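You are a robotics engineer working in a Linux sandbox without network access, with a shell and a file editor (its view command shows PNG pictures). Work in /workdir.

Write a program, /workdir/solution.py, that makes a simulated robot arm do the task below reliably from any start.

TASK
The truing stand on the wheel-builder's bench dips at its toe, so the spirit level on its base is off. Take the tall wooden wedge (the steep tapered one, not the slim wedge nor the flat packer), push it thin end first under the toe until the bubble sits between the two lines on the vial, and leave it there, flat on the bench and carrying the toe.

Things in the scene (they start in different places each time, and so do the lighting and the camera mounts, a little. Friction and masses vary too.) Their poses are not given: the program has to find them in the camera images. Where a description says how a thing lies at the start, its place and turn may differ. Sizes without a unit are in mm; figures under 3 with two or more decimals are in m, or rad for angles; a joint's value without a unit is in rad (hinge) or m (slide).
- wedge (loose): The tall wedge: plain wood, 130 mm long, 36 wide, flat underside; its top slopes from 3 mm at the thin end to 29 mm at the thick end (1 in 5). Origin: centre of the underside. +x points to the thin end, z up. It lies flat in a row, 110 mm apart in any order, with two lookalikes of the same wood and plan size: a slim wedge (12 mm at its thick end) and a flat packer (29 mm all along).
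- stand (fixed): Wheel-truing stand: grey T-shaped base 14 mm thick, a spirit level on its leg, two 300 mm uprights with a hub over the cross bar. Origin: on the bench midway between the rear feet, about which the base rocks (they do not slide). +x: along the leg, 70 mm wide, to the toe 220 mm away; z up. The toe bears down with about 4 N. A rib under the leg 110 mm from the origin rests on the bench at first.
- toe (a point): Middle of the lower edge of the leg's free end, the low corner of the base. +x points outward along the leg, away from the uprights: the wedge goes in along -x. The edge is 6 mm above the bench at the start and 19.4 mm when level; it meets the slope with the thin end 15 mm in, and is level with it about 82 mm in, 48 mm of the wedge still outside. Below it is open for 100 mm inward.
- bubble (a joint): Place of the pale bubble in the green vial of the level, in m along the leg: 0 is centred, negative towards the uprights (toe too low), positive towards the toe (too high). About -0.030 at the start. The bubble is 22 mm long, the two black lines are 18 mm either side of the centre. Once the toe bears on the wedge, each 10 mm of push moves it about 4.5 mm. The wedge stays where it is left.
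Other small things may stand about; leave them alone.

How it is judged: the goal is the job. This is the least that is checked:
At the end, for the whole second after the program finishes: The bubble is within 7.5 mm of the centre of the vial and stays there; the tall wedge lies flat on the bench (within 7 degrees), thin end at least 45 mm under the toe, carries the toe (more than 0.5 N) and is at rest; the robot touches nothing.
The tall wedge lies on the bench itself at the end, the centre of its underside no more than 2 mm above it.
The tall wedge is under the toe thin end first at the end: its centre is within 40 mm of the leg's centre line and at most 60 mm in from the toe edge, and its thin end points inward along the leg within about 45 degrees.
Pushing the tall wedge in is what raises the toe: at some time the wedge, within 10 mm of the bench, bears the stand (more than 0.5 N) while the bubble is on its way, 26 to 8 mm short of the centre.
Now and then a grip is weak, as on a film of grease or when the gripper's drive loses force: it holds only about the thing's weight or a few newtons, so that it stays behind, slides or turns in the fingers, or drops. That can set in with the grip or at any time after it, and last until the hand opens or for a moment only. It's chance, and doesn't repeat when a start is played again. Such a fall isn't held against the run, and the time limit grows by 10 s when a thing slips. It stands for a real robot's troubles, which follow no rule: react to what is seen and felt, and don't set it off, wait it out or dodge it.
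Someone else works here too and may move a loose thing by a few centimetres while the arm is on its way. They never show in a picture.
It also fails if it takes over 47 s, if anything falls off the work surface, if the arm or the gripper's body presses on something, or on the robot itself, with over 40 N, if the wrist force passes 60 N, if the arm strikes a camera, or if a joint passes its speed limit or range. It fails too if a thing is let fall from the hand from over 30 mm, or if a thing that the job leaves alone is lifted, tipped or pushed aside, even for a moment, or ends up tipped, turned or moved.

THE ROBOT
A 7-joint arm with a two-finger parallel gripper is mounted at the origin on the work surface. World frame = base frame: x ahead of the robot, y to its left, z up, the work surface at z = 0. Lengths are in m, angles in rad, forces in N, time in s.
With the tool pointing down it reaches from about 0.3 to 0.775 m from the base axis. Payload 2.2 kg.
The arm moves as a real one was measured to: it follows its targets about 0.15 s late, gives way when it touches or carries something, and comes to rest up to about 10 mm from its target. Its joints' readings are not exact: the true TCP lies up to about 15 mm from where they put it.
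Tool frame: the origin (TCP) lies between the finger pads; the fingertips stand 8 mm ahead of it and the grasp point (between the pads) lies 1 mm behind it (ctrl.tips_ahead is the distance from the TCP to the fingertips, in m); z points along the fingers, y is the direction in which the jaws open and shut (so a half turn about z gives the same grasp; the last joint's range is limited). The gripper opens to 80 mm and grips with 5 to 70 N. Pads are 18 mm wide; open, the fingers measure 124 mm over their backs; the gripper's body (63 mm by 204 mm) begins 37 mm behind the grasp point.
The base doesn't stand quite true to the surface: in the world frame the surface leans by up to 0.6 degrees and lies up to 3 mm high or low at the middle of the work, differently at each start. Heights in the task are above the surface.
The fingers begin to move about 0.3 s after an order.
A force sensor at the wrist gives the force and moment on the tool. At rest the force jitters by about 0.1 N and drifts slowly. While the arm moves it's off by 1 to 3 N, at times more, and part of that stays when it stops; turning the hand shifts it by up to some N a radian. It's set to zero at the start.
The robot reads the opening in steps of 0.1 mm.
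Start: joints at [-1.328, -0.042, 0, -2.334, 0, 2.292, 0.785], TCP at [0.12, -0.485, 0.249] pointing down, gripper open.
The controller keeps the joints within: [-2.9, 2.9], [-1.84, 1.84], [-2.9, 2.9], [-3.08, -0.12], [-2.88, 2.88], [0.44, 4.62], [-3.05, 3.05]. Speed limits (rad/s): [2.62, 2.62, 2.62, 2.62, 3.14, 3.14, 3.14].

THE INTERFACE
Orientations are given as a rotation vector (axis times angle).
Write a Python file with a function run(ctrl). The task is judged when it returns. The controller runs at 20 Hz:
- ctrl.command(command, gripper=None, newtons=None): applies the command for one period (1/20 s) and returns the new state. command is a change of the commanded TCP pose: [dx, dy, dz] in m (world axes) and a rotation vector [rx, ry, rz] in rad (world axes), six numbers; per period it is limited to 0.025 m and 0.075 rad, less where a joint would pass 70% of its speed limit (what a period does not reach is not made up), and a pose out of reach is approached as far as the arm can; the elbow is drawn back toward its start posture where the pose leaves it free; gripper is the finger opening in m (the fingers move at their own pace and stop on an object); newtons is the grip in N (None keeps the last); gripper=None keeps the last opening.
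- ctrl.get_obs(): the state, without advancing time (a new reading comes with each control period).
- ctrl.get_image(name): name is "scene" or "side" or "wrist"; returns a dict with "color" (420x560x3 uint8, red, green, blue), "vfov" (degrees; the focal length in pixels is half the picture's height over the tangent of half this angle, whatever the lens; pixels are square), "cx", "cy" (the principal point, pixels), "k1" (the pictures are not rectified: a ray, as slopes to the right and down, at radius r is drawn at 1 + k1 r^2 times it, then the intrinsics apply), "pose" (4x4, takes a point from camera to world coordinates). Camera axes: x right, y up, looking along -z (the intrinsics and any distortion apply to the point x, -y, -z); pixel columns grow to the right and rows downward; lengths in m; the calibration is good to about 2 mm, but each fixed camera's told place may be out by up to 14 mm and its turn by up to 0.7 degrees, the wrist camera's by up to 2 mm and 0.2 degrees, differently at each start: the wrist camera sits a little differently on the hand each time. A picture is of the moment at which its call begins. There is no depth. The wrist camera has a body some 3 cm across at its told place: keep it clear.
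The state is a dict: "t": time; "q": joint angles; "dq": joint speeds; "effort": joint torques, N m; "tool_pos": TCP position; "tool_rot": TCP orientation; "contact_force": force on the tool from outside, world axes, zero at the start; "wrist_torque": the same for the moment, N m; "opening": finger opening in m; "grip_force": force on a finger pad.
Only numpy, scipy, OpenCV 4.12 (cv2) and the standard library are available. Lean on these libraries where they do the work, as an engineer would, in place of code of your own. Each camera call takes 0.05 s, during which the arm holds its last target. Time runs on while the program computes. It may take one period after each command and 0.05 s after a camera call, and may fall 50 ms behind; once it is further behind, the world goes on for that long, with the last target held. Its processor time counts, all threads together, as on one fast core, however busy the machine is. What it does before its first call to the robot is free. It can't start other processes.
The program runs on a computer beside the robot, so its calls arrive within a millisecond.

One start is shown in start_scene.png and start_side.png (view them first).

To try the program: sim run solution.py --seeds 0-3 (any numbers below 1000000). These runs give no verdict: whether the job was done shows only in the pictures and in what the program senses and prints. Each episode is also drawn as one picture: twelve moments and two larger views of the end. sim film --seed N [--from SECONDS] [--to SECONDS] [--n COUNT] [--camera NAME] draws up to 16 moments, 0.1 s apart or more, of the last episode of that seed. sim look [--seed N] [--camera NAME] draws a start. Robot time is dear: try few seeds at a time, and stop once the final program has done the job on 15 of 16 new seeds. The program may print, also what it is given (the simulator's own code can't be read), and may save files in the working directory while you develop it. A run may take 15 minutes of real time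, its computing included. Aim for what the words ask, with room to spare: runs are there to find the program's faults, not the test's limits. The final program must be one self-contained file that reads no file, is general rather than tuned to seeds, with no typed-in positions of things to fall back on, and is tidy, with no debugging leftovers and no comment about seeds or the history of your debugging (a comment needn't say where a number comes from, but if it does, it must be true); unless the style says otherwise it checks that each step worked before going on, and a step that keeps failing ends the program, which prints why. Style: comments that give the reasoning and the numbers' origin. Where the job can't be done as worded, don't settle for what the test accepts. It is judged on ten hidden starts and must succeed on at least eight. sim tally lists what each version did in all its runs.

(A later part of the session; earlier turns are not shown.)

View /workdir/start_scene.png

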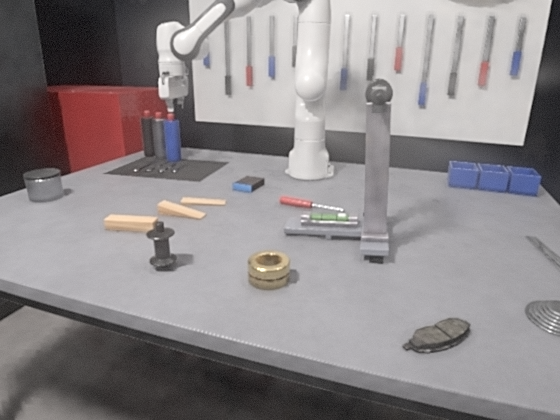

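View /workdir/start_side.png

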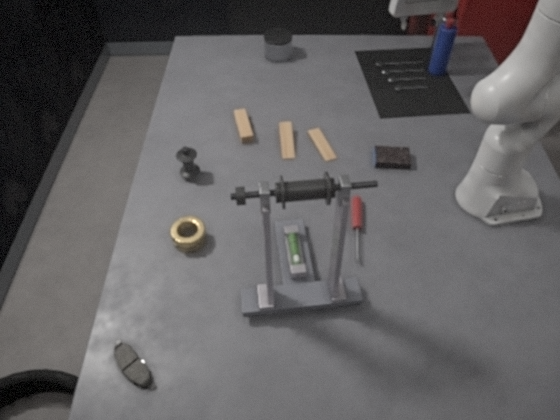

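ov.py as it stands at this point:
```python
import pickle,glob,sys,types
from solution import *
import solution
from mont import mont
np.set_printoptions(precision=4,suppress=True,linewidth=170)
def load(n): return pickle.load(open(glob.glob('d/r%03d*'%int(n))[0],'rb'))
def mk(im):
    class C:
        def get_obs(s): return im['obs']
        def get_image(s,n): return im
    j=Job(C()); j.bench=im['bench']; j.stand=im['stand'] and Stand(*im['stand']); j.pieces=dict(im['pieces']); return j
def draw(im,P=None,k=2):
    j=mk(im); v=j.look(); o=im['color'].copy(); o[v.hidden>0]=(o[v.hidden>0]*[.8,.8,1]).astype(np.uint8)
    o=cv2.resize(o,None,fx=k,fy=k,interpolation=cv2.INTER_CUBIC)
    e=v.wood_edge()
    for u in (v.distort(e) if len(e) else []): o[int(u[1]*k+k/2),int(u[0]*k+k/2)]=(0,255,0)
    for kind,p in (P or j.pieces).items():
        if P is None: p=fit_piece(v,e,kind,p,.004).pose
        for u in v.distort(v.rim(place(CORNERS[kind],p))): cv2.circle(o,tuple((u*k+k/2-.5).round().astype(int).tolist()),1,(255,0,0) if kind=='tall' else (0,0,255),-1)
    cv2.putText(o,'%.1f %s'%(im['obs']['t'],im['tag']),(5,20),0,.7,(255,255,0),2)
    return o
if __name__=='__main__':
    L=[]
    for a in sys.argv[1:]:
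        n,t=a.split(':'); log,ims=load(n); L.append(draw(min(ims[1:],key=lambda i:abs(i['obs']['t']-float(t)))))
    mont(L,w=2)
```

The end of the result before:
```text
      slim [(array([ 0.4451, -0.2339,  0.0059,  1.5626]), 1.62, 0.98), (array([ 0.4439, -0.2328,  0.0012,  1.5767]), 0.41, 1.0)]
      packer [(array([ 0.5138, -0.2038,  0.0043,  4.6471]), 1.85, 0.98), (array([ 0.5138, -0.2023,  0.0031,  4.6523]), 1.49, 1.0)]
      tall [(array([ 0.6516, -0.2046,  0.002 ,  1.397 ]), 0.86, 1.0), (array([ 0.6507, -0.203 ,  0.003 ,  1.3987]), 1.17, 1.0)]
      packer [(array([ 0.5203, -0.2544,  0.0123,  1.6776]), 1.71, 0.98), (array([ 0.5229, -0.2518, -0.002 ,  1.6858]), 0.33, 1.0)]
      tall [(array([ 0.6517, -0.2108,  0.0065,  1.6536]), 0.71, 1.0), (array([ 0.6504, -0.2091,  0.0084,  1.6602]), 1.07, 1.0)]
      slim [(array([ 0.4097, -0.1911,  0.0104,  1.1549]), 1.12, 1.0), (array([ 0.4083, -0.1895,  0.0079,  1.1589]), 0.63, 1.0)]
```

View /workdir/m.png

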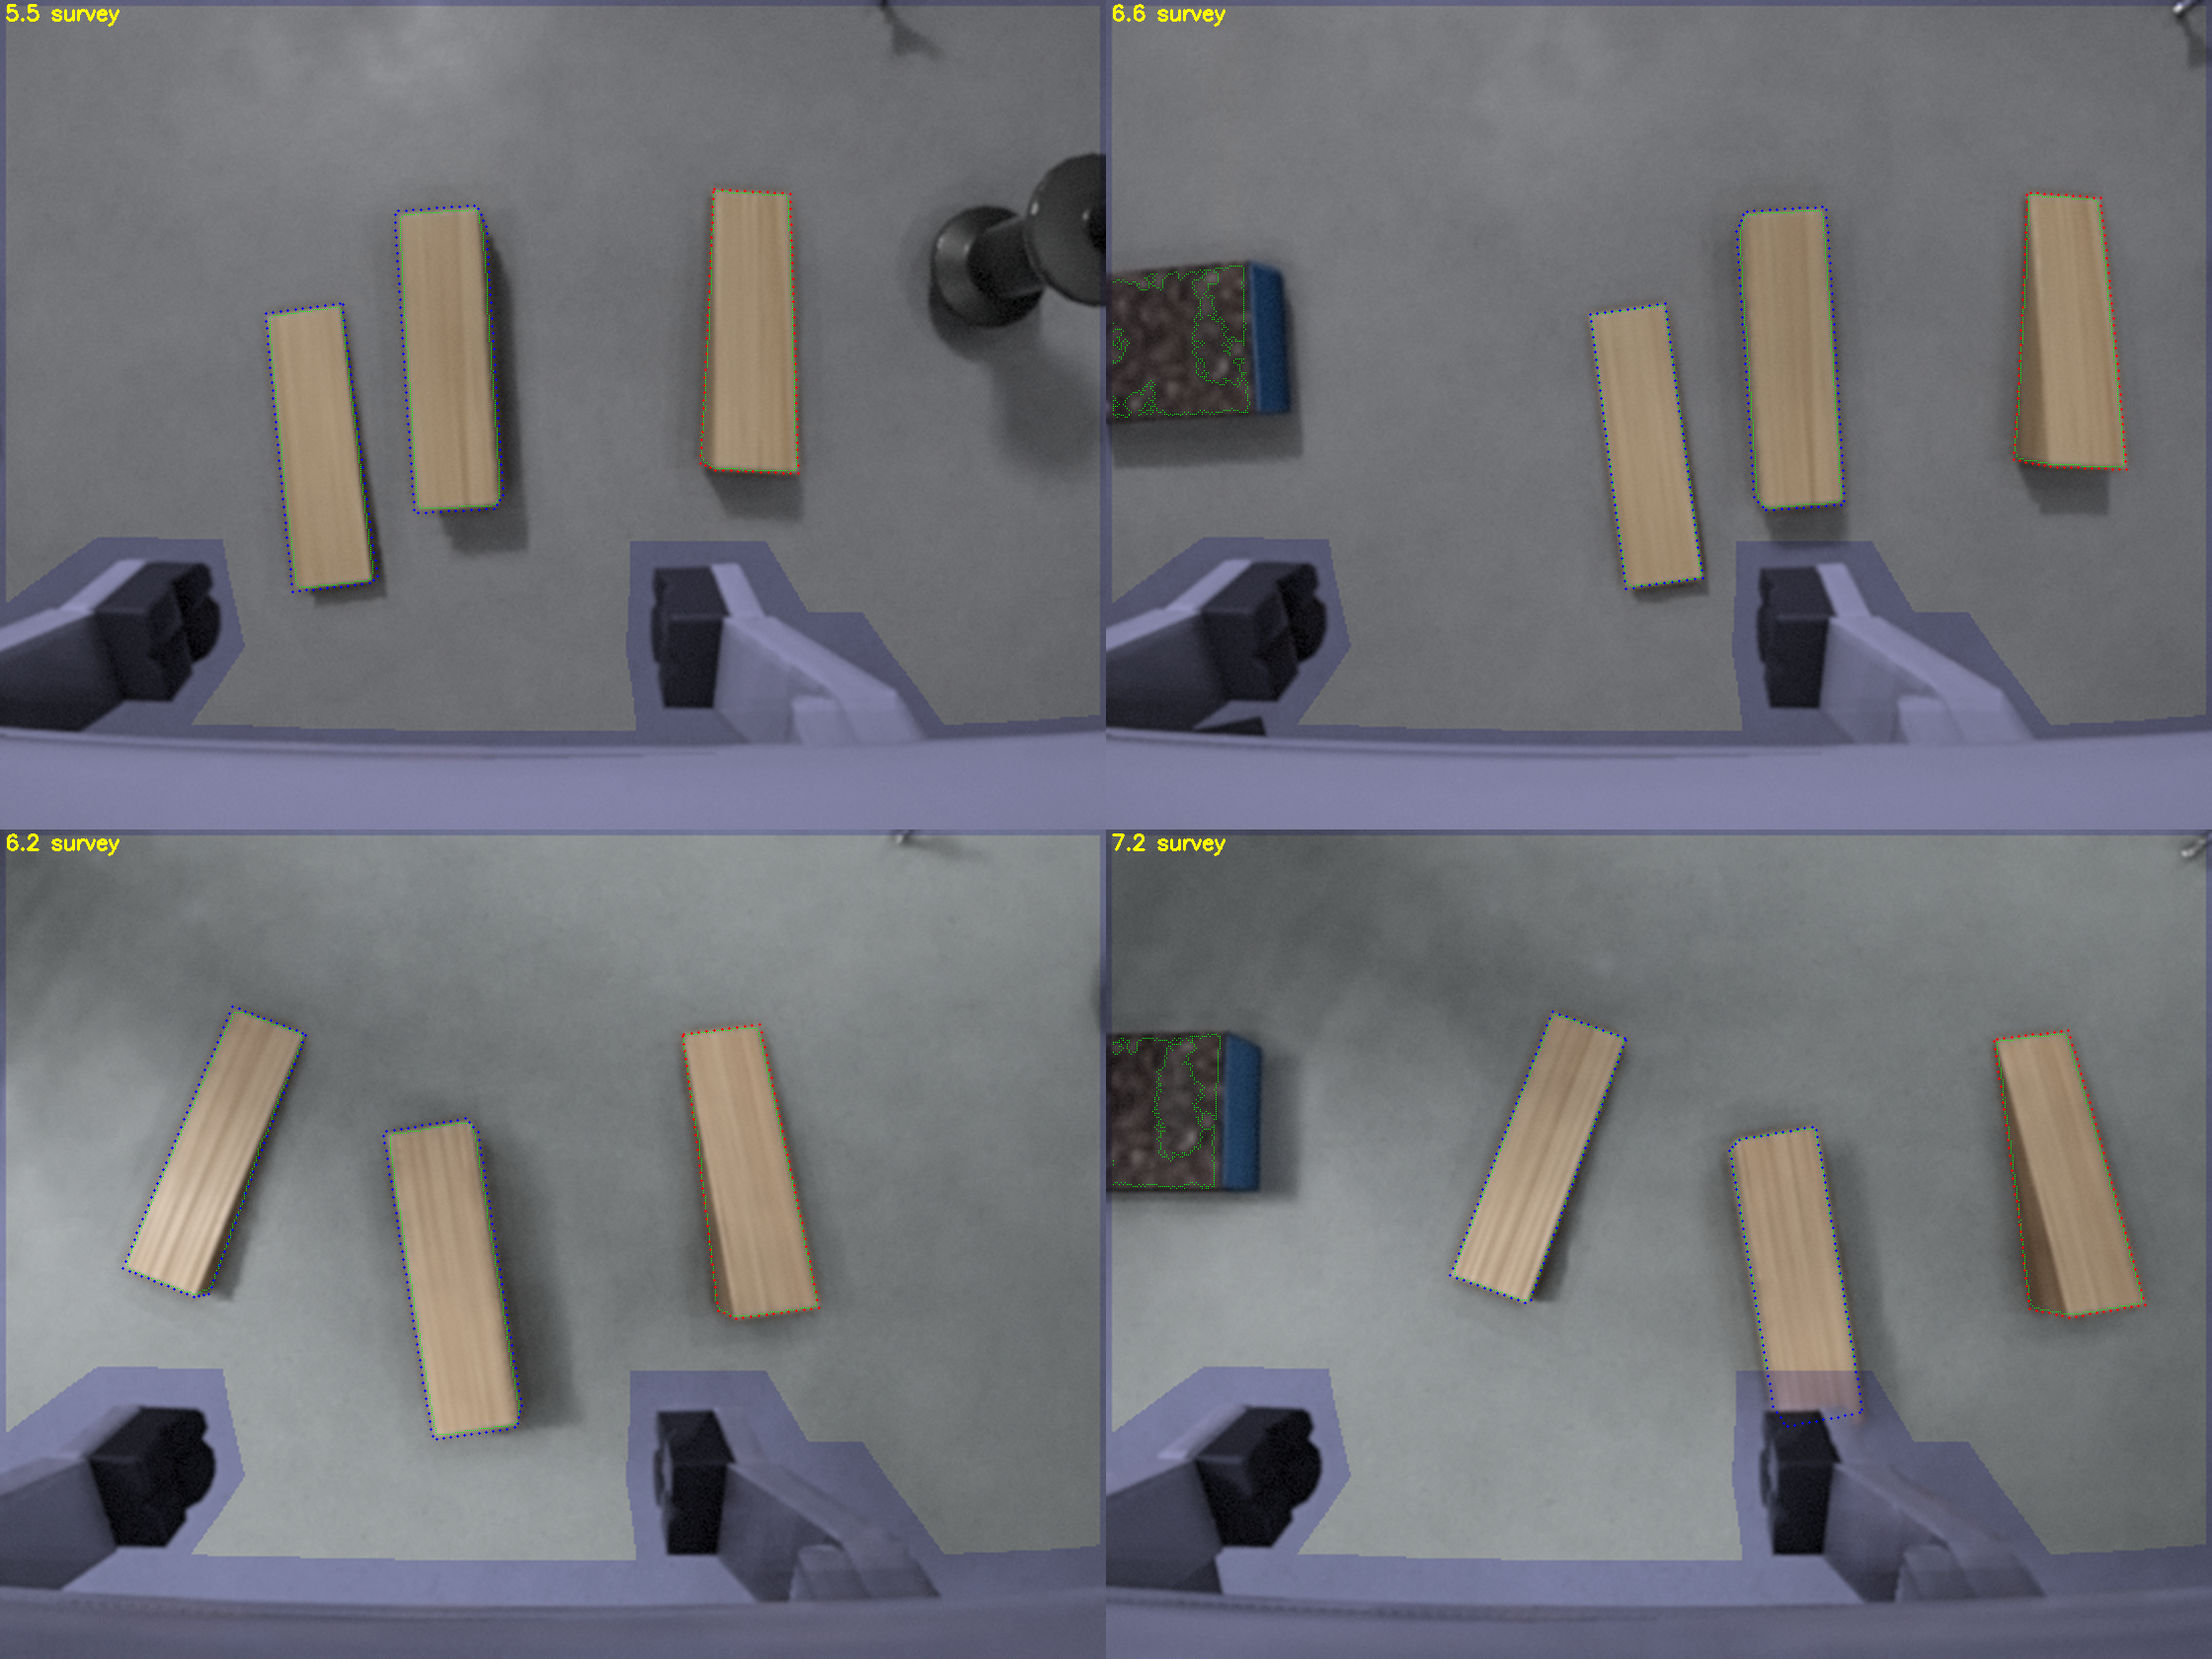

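```bash
cd /workdir; cat > t9.py <<'E'
from ov import *
L=[]
for n in (0,1,3,4,5,6,7):
    log,ims=load(n); im=ims[0]; v=View(im)
    dark=((v.brightness<.55*np.median(v.brightness[100:200,200:400]))).astype(np.uint8)
    for b in blobs(dark,120):
        p=v.on_plane(b,.035).mean(0)
        if abs(p[0]-.8)<.1 and abs(p[1]+.17)<.1: print(n,p)
log,ims=load(7); im=[i for i in ims if i['tag']=='survey'][0]; v=View(im)
base=v.on_plane([[985*1.0127/2,265*1.0127/2]],.008)[0]; print('hub',base)
for z in (.05,.06,.07,.08): print(z,v.on_plane([[1095*1.0127/2,222*1.0127/2]],z))
for tag,t,tr,o in log[::3]:
    if tag in('carry',):
        R=Rotation.from_rotvec(o['tool_rot']); B=R.apply(box((-.0315,.0315),(-.102,.102),(-.038,-.1)))+o['tool_pos']
        print('%.1f'%o['t'],'lateral gap %.3f'%(outside(hull(B[:,:2]),base[None,:2])[0]-.026),'low z %.3f'%B[:,2].min(),o['contact_force'])
E
python3 t9.py; sim film --seed 5 --from 11 --to 15.5 --n 9 --camera side
```

```text
0 [ 0.8229 -0.1716  0.035 ]
1 [ 0.7344 -0.1404  0.035 ]
3 [ 0.827 -0.148  0.035]
4 [ 0.7996 -0.1489  0.035 ]
5 [ 0.7646 -0.1453  0.035 ]
6 [ 0.8672 -0.1353  0.035 ]
7 [ 0.7666 -0.1859  0.035 ]
hub [ 0.7703 -0.1891  0.008 ]
0.05 [[ 0.7903 -0.1823  0.05  ]]
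0.06 [[ 0.7807 -0.1842  0.06  ]]
0.07 [[ 0.7711 -0.1861  0.07  ]]
0.08 [[ 0.7616 -0.188   0.08  ]]
12.0 lateral gap 0.030 low z 0.043 [ 0.2903 -0.8393 -0.3133]
12.1 lateral gap 0.030 low z 0.043 [ 0.2774 -0.7601 -0.9644]
12.3 lateral gap 0.030 low z 0.045 [ 0.5426 -0.4259 -1.2145]
12.4 lateral gap 0.031 low z 0.052 [ 0.1547 -0.9577 -1.2026]
12.6 lateral gap 0.032 low z 0.062 [ 0.1431 -1.306  -0.3123]
12.7 lateral gap 0.030 low z 0.066 [ 0.4443 -0.9507 -0.2438]
12.9 lateral gap 0.029 low z 0.063 [ 0.1466 -0.9022 -1.088 ]
13.1 lateral gap 0.029 low z 0.064 [ 0.0751 -1.3298 -0.9769]
13.2 lateral gap 0.024 low z 0.066 [-0.1895 -1.2232 -1.7346]
13.4 lateral gap 0.009 low z 0.065 [-0.2343 -0.8846 -0.4639]
13.5 lateral gap -0.013 low z 0.062 [-0.2314 -2.0611 -0.4196]
13.7 lateral gap -0.010 low z 0.059 [-0.3949 -1.8305 -1.5945]
13.8 lateral gap -0.003 low z 0.058 [ 0.5104 -1.5094 -1.1072]
14.0 lateral gap 0.009 low z 0.057 [ 0.9919 -0.6754 -1.3591]
14.1 lateral gap 0.026 low z 0.056 [-1.355   0.393  -0.0291]
14.3 lateral gap 0.046 low z 0.055 [ 1.32   -0.4204 -1.6355]
14.4 lateral gap 0.067 low z 0.055 [ 1.955  -0.9495 -0.4869]
14.6 lateral gap 0.086 low z 0.056 [ 0.9026 -1.2542 -0.0417]
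14.7 lateral gap 0.101 low z 0.058 [ 0.9946  0.5703 -0.5941]
14.9 lateral gap 0.114 low z 0.065 [-0.2582 -0.8313 -1.0685]
15.0 lateral gap 0.119 low z 0.070 [-0.0892 -0.59   -0.2754]
15.2 lateral gap 0.119 low z 0.070 [ 0.1684 -1.1105 -0.8218]
15.3 lateral gap 0.119 low z 0.070 [ 0.1044 -0.963  -1.079 ]
picture: /workdir/pics/part_0_5.png
```

View /workdir/pics/part_0_5.png

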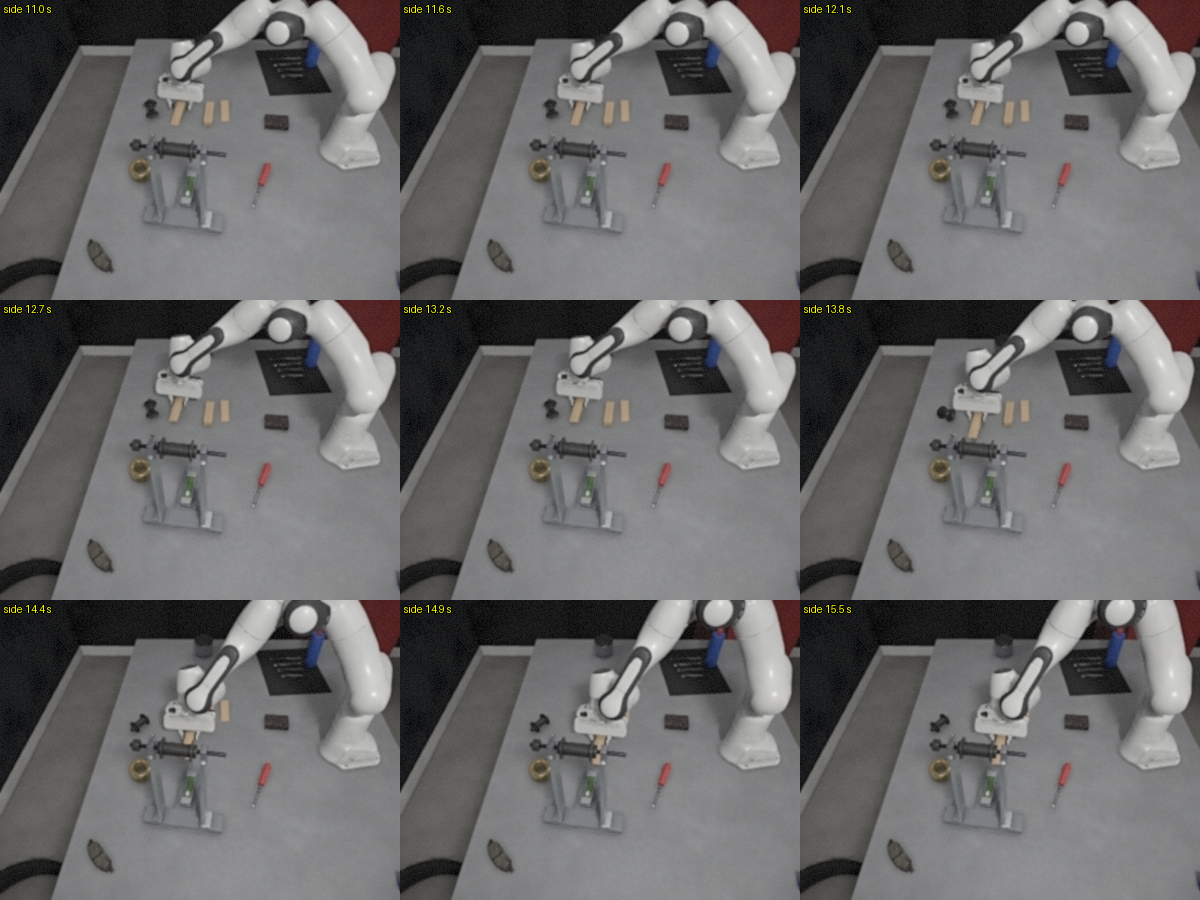

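```bash
cd /workdir; cat > e2.py <<'E'
import pickle
def run(ctrl):
    D=[ctrl.get_image(n) for n in ('side','scene')]
    f='d/s_%d.pkl'%int(D[0]['cx']*1e5); pickle.dump(D,open(f,'wb')); print(f)
E
sim run e2.py --seeds 3-26 | grep -E "^seed.*ran|d/s_" | paste - - | awk '{print $2,$NF}' | tr -d : > smap.txt; cat > t10.py <<'E'
from ov import *
L=[]
for line in open('smap.txt'):
    n,f=line.split(); v=View(pickle.load(open(f,'rb'))[0])
    X,Y=np.meshgrid(np.arange(.92,.15,-.002),np.arange(-.36,.3,.002))
    px=v.distort(v.ideal(np.c_[X.ravel(),Y.ravel(),np.zeros(X.size)])).reshape(*X.shape,2).astype(np.float32)
    o=np.clip(cv2.remap(v.rgb,px,None,cv2.INTER_LINEAR)*1.3,0,255).astype(np.uint8); cv2.putText(o,n,(330,20),0,.7,(255,255,0),2); o[::50,::5]=255;o[::5,10::50]=255; L.append(o)
mont(L,w=5)
E
python3 t10.py; python3 -c "
import cv2,numpy as np
cv2.imwrite('z.png',np.vstack([np.hstack([cv2.imread('pics/'+f+'.png')[675:,600:] for f in r]) for r in (('film_6_2','film_6_3'),('film_10_4','film_10_6'))]))"
```

View /workdir/m.png

View /workdir/z.png

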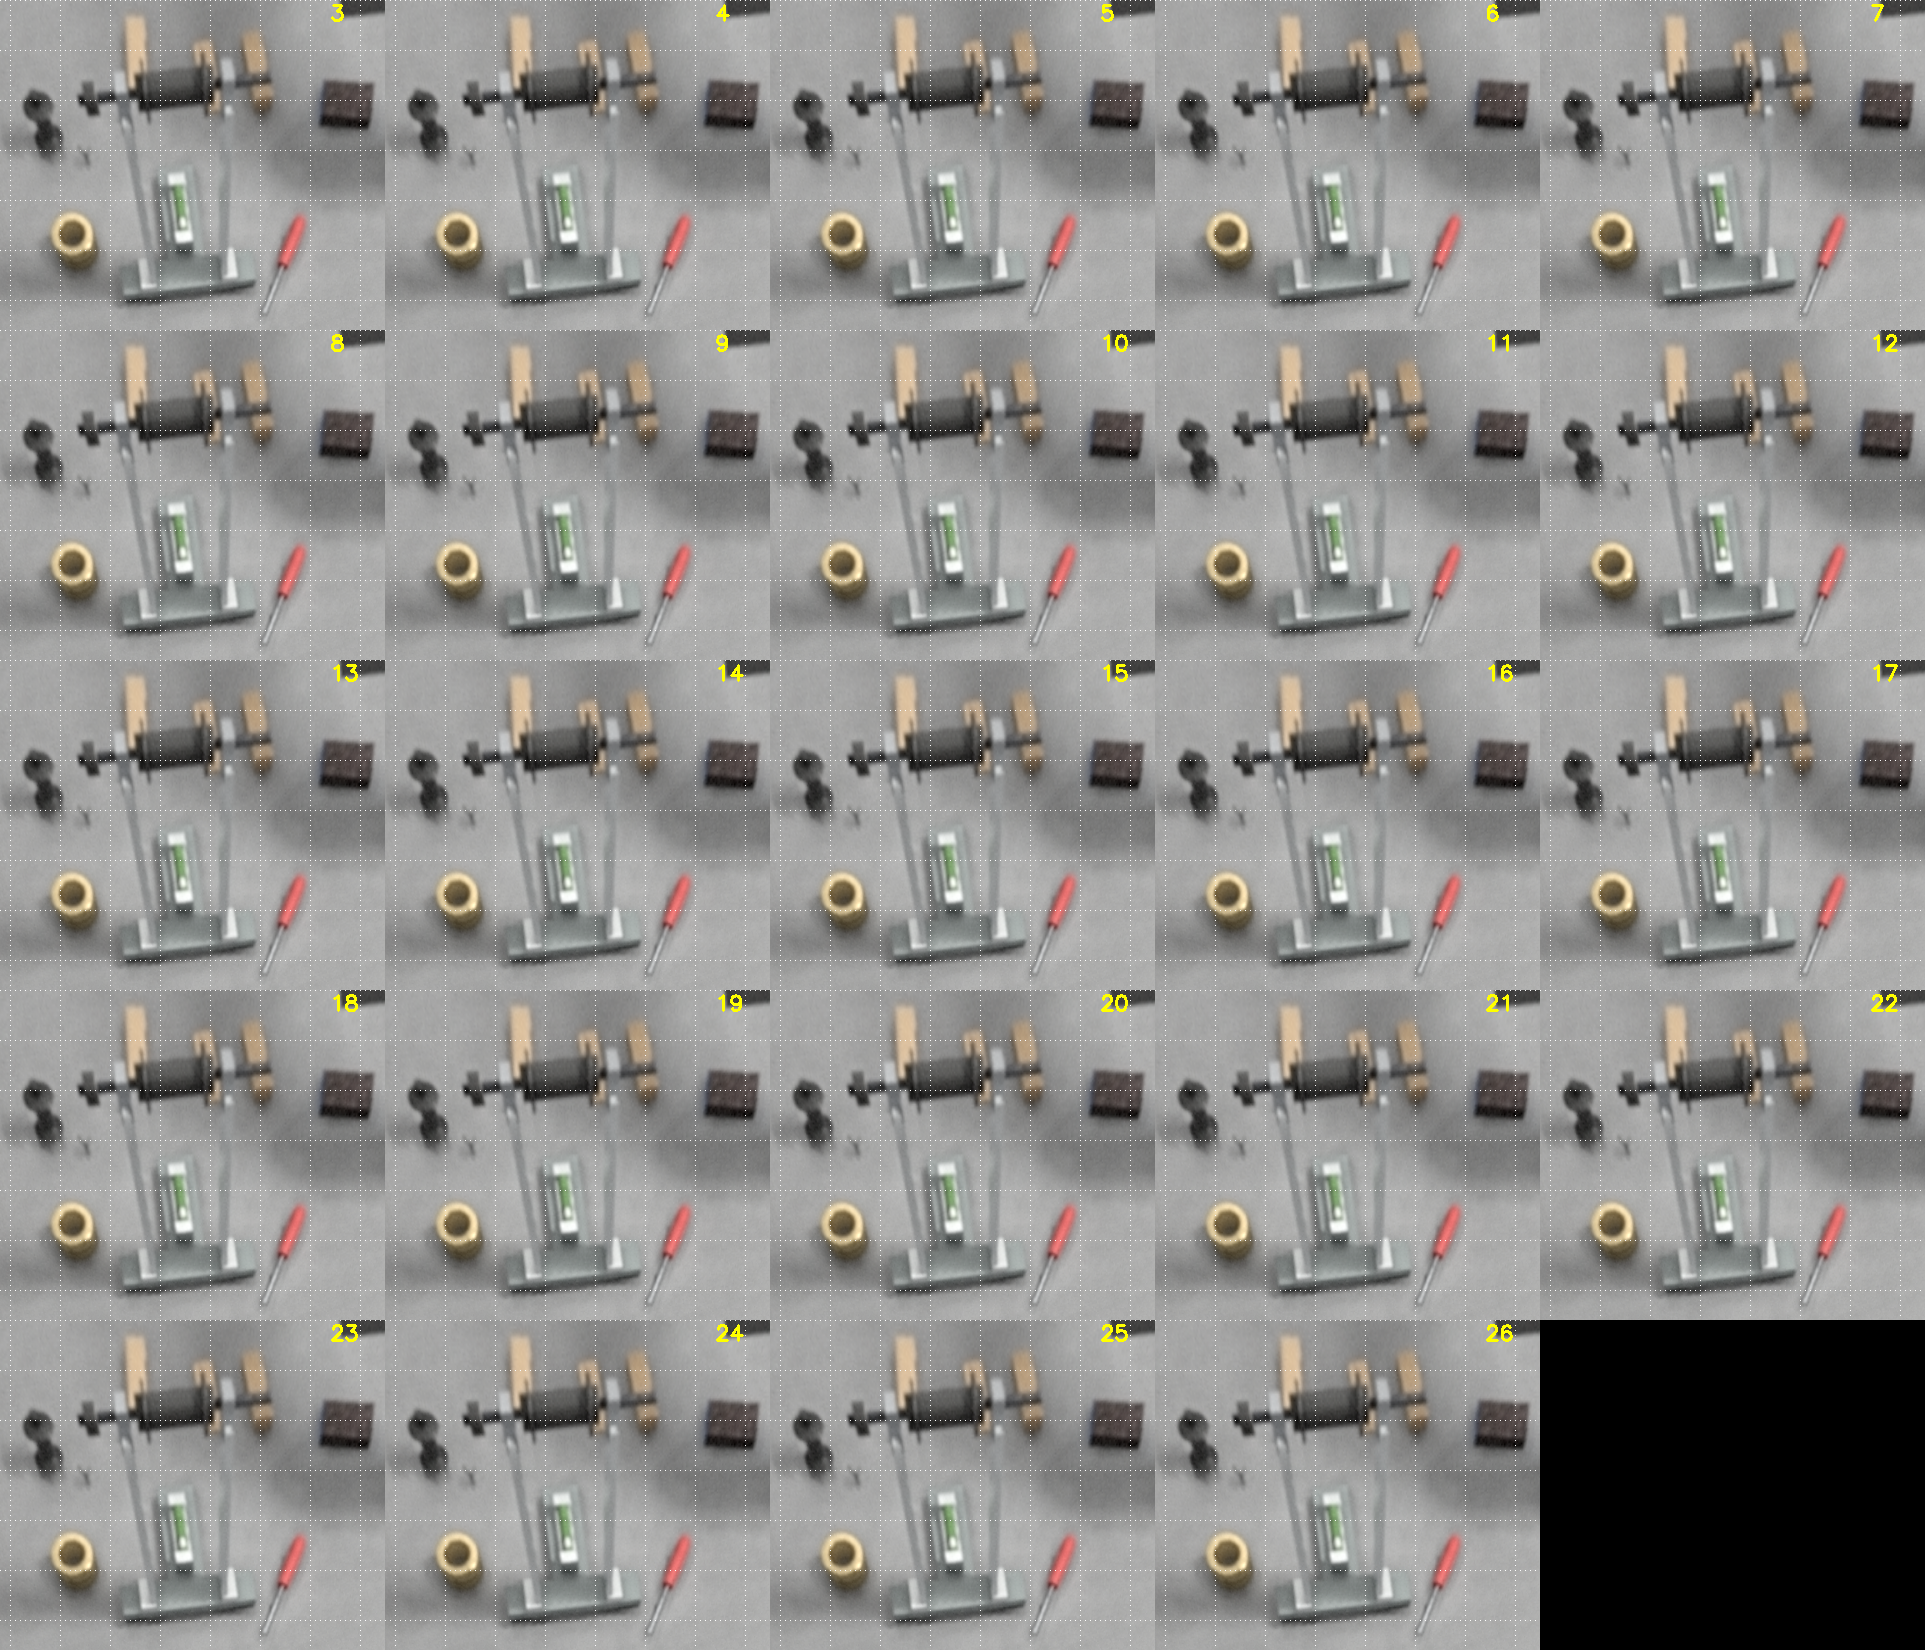

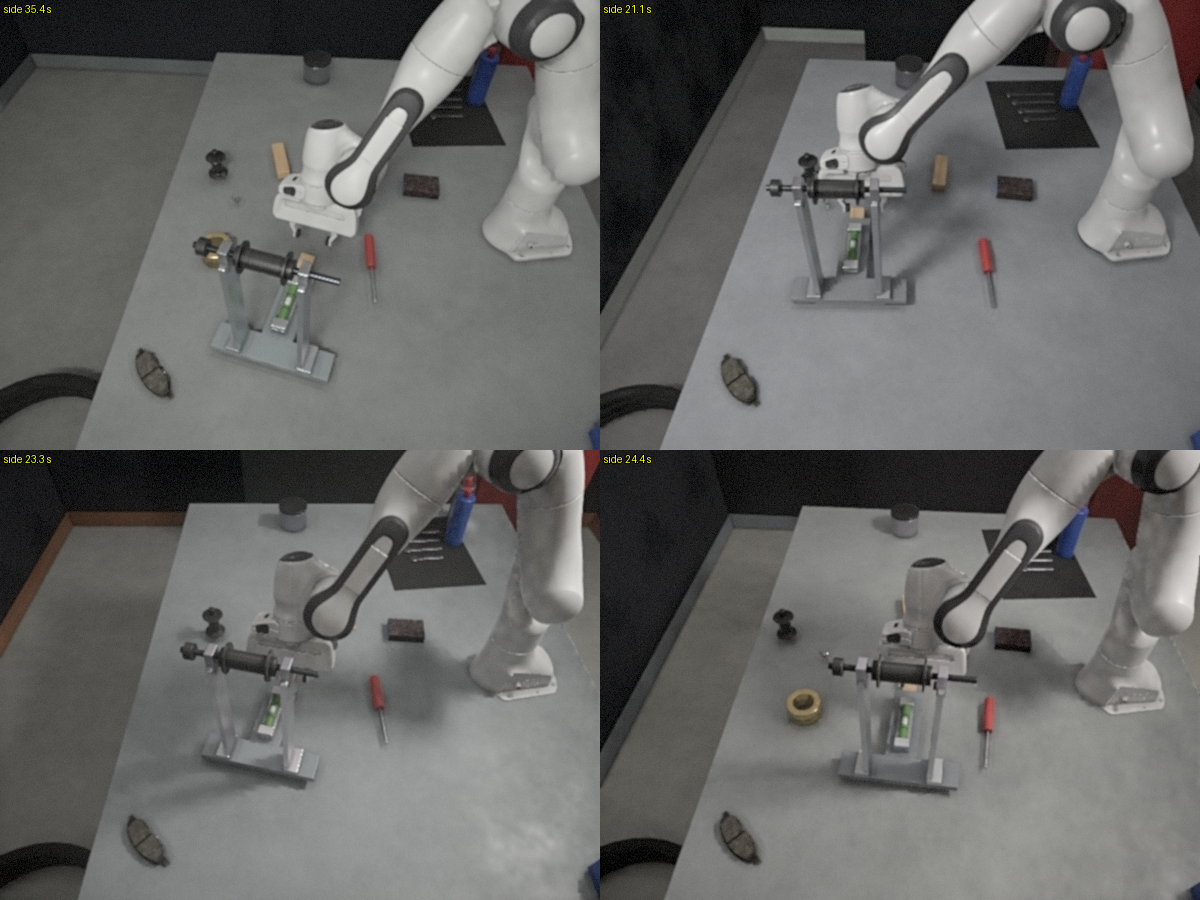

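```bash
cd /workdir; sed -i "s/D\[0\]\['cx'\]\*1e5/D[0]['pose'][0,3]*1e8/" e2.py; sim run e2.py --seeds 3-27 | grep -E "^seed.*ran|d/s_" | paste - - | awk '{print $2,$NF}' | tr -d : > smap.txt; python3 t10.py
```

View /workdir/m.png

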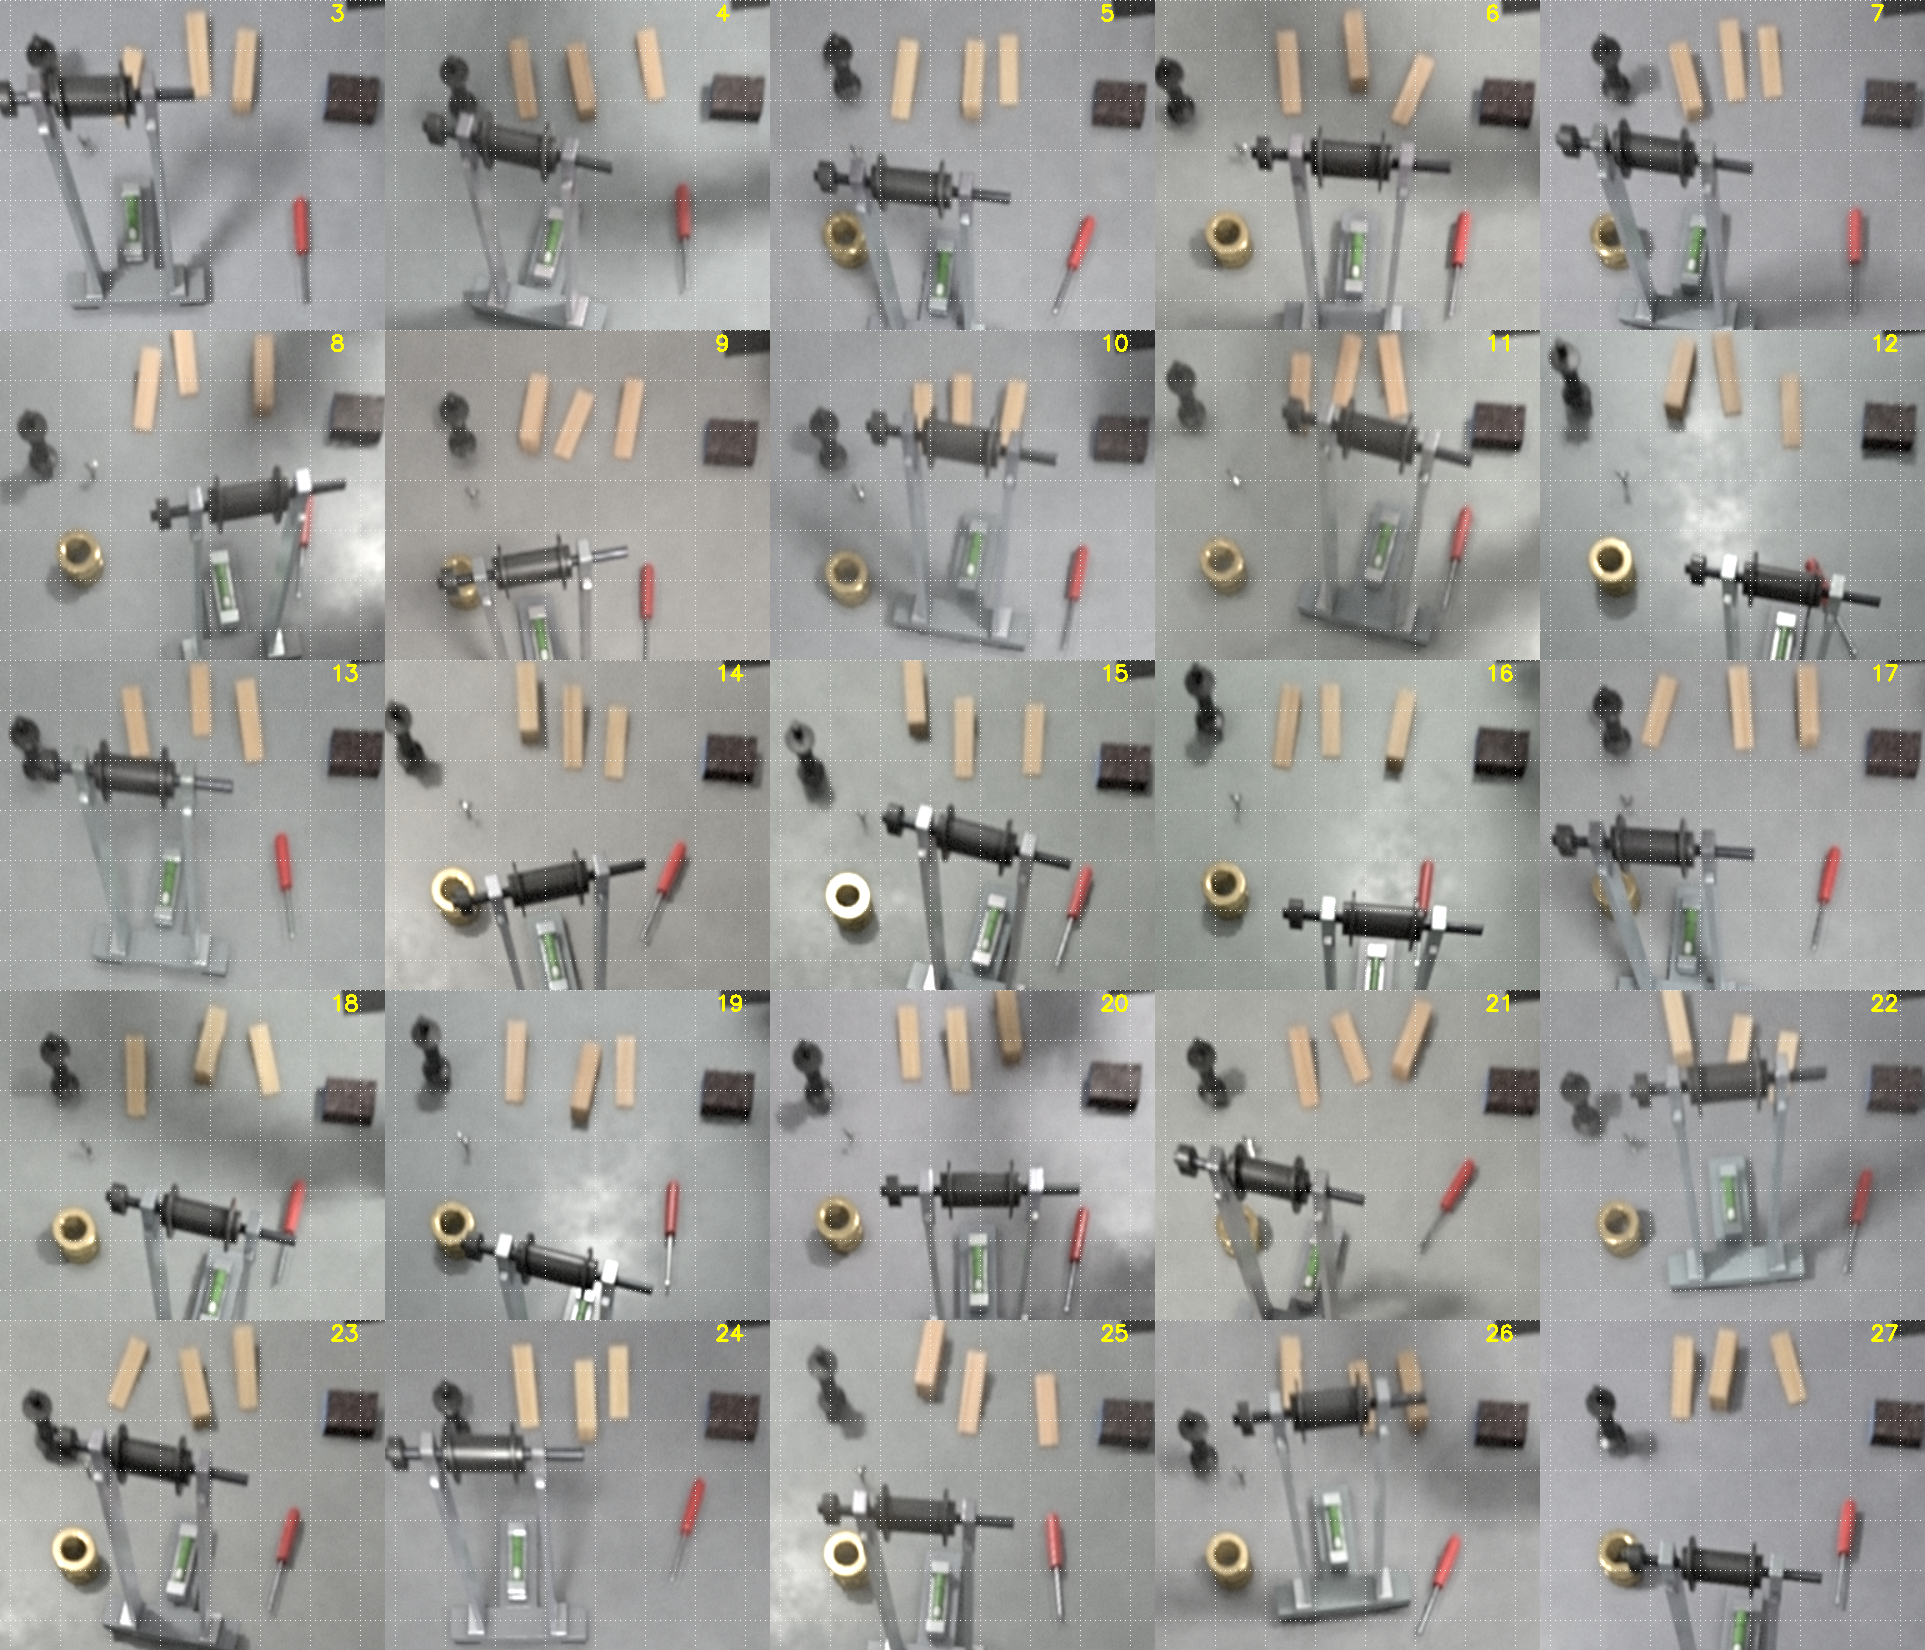

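```bash
cd /workdir; cat > t11.py <<'E'
from ov import *
S=dict(l.split() for l in open('smap.txt'))
D=pickle.load(open(S['20'],'rb')); v=View(D[1]); k=5
o=cv2.resize(D[1]['color'],None,fx=k,fy=k,interpolation=cv2.INTER_CUBIC)
cv2.imwrite('z.png',o[180*k:320*k,40*k:340*k,::-1])
L=[]
for n in (0,1,2,3,4,5,6,7):
    log,ims=load(n); im=[i for i in ims if i['tag']=='survey'][0]; v=View(im)
    r=v.brightness/np.median(v.brightness); o=im['color'].copy(); o[r<.62]=(0,0,255); o[r<.5]=(255,0,0); L.append(o)
mont(L)
E
python3 t11.py
```

View /workdir/z.png

View /workdir/m.png

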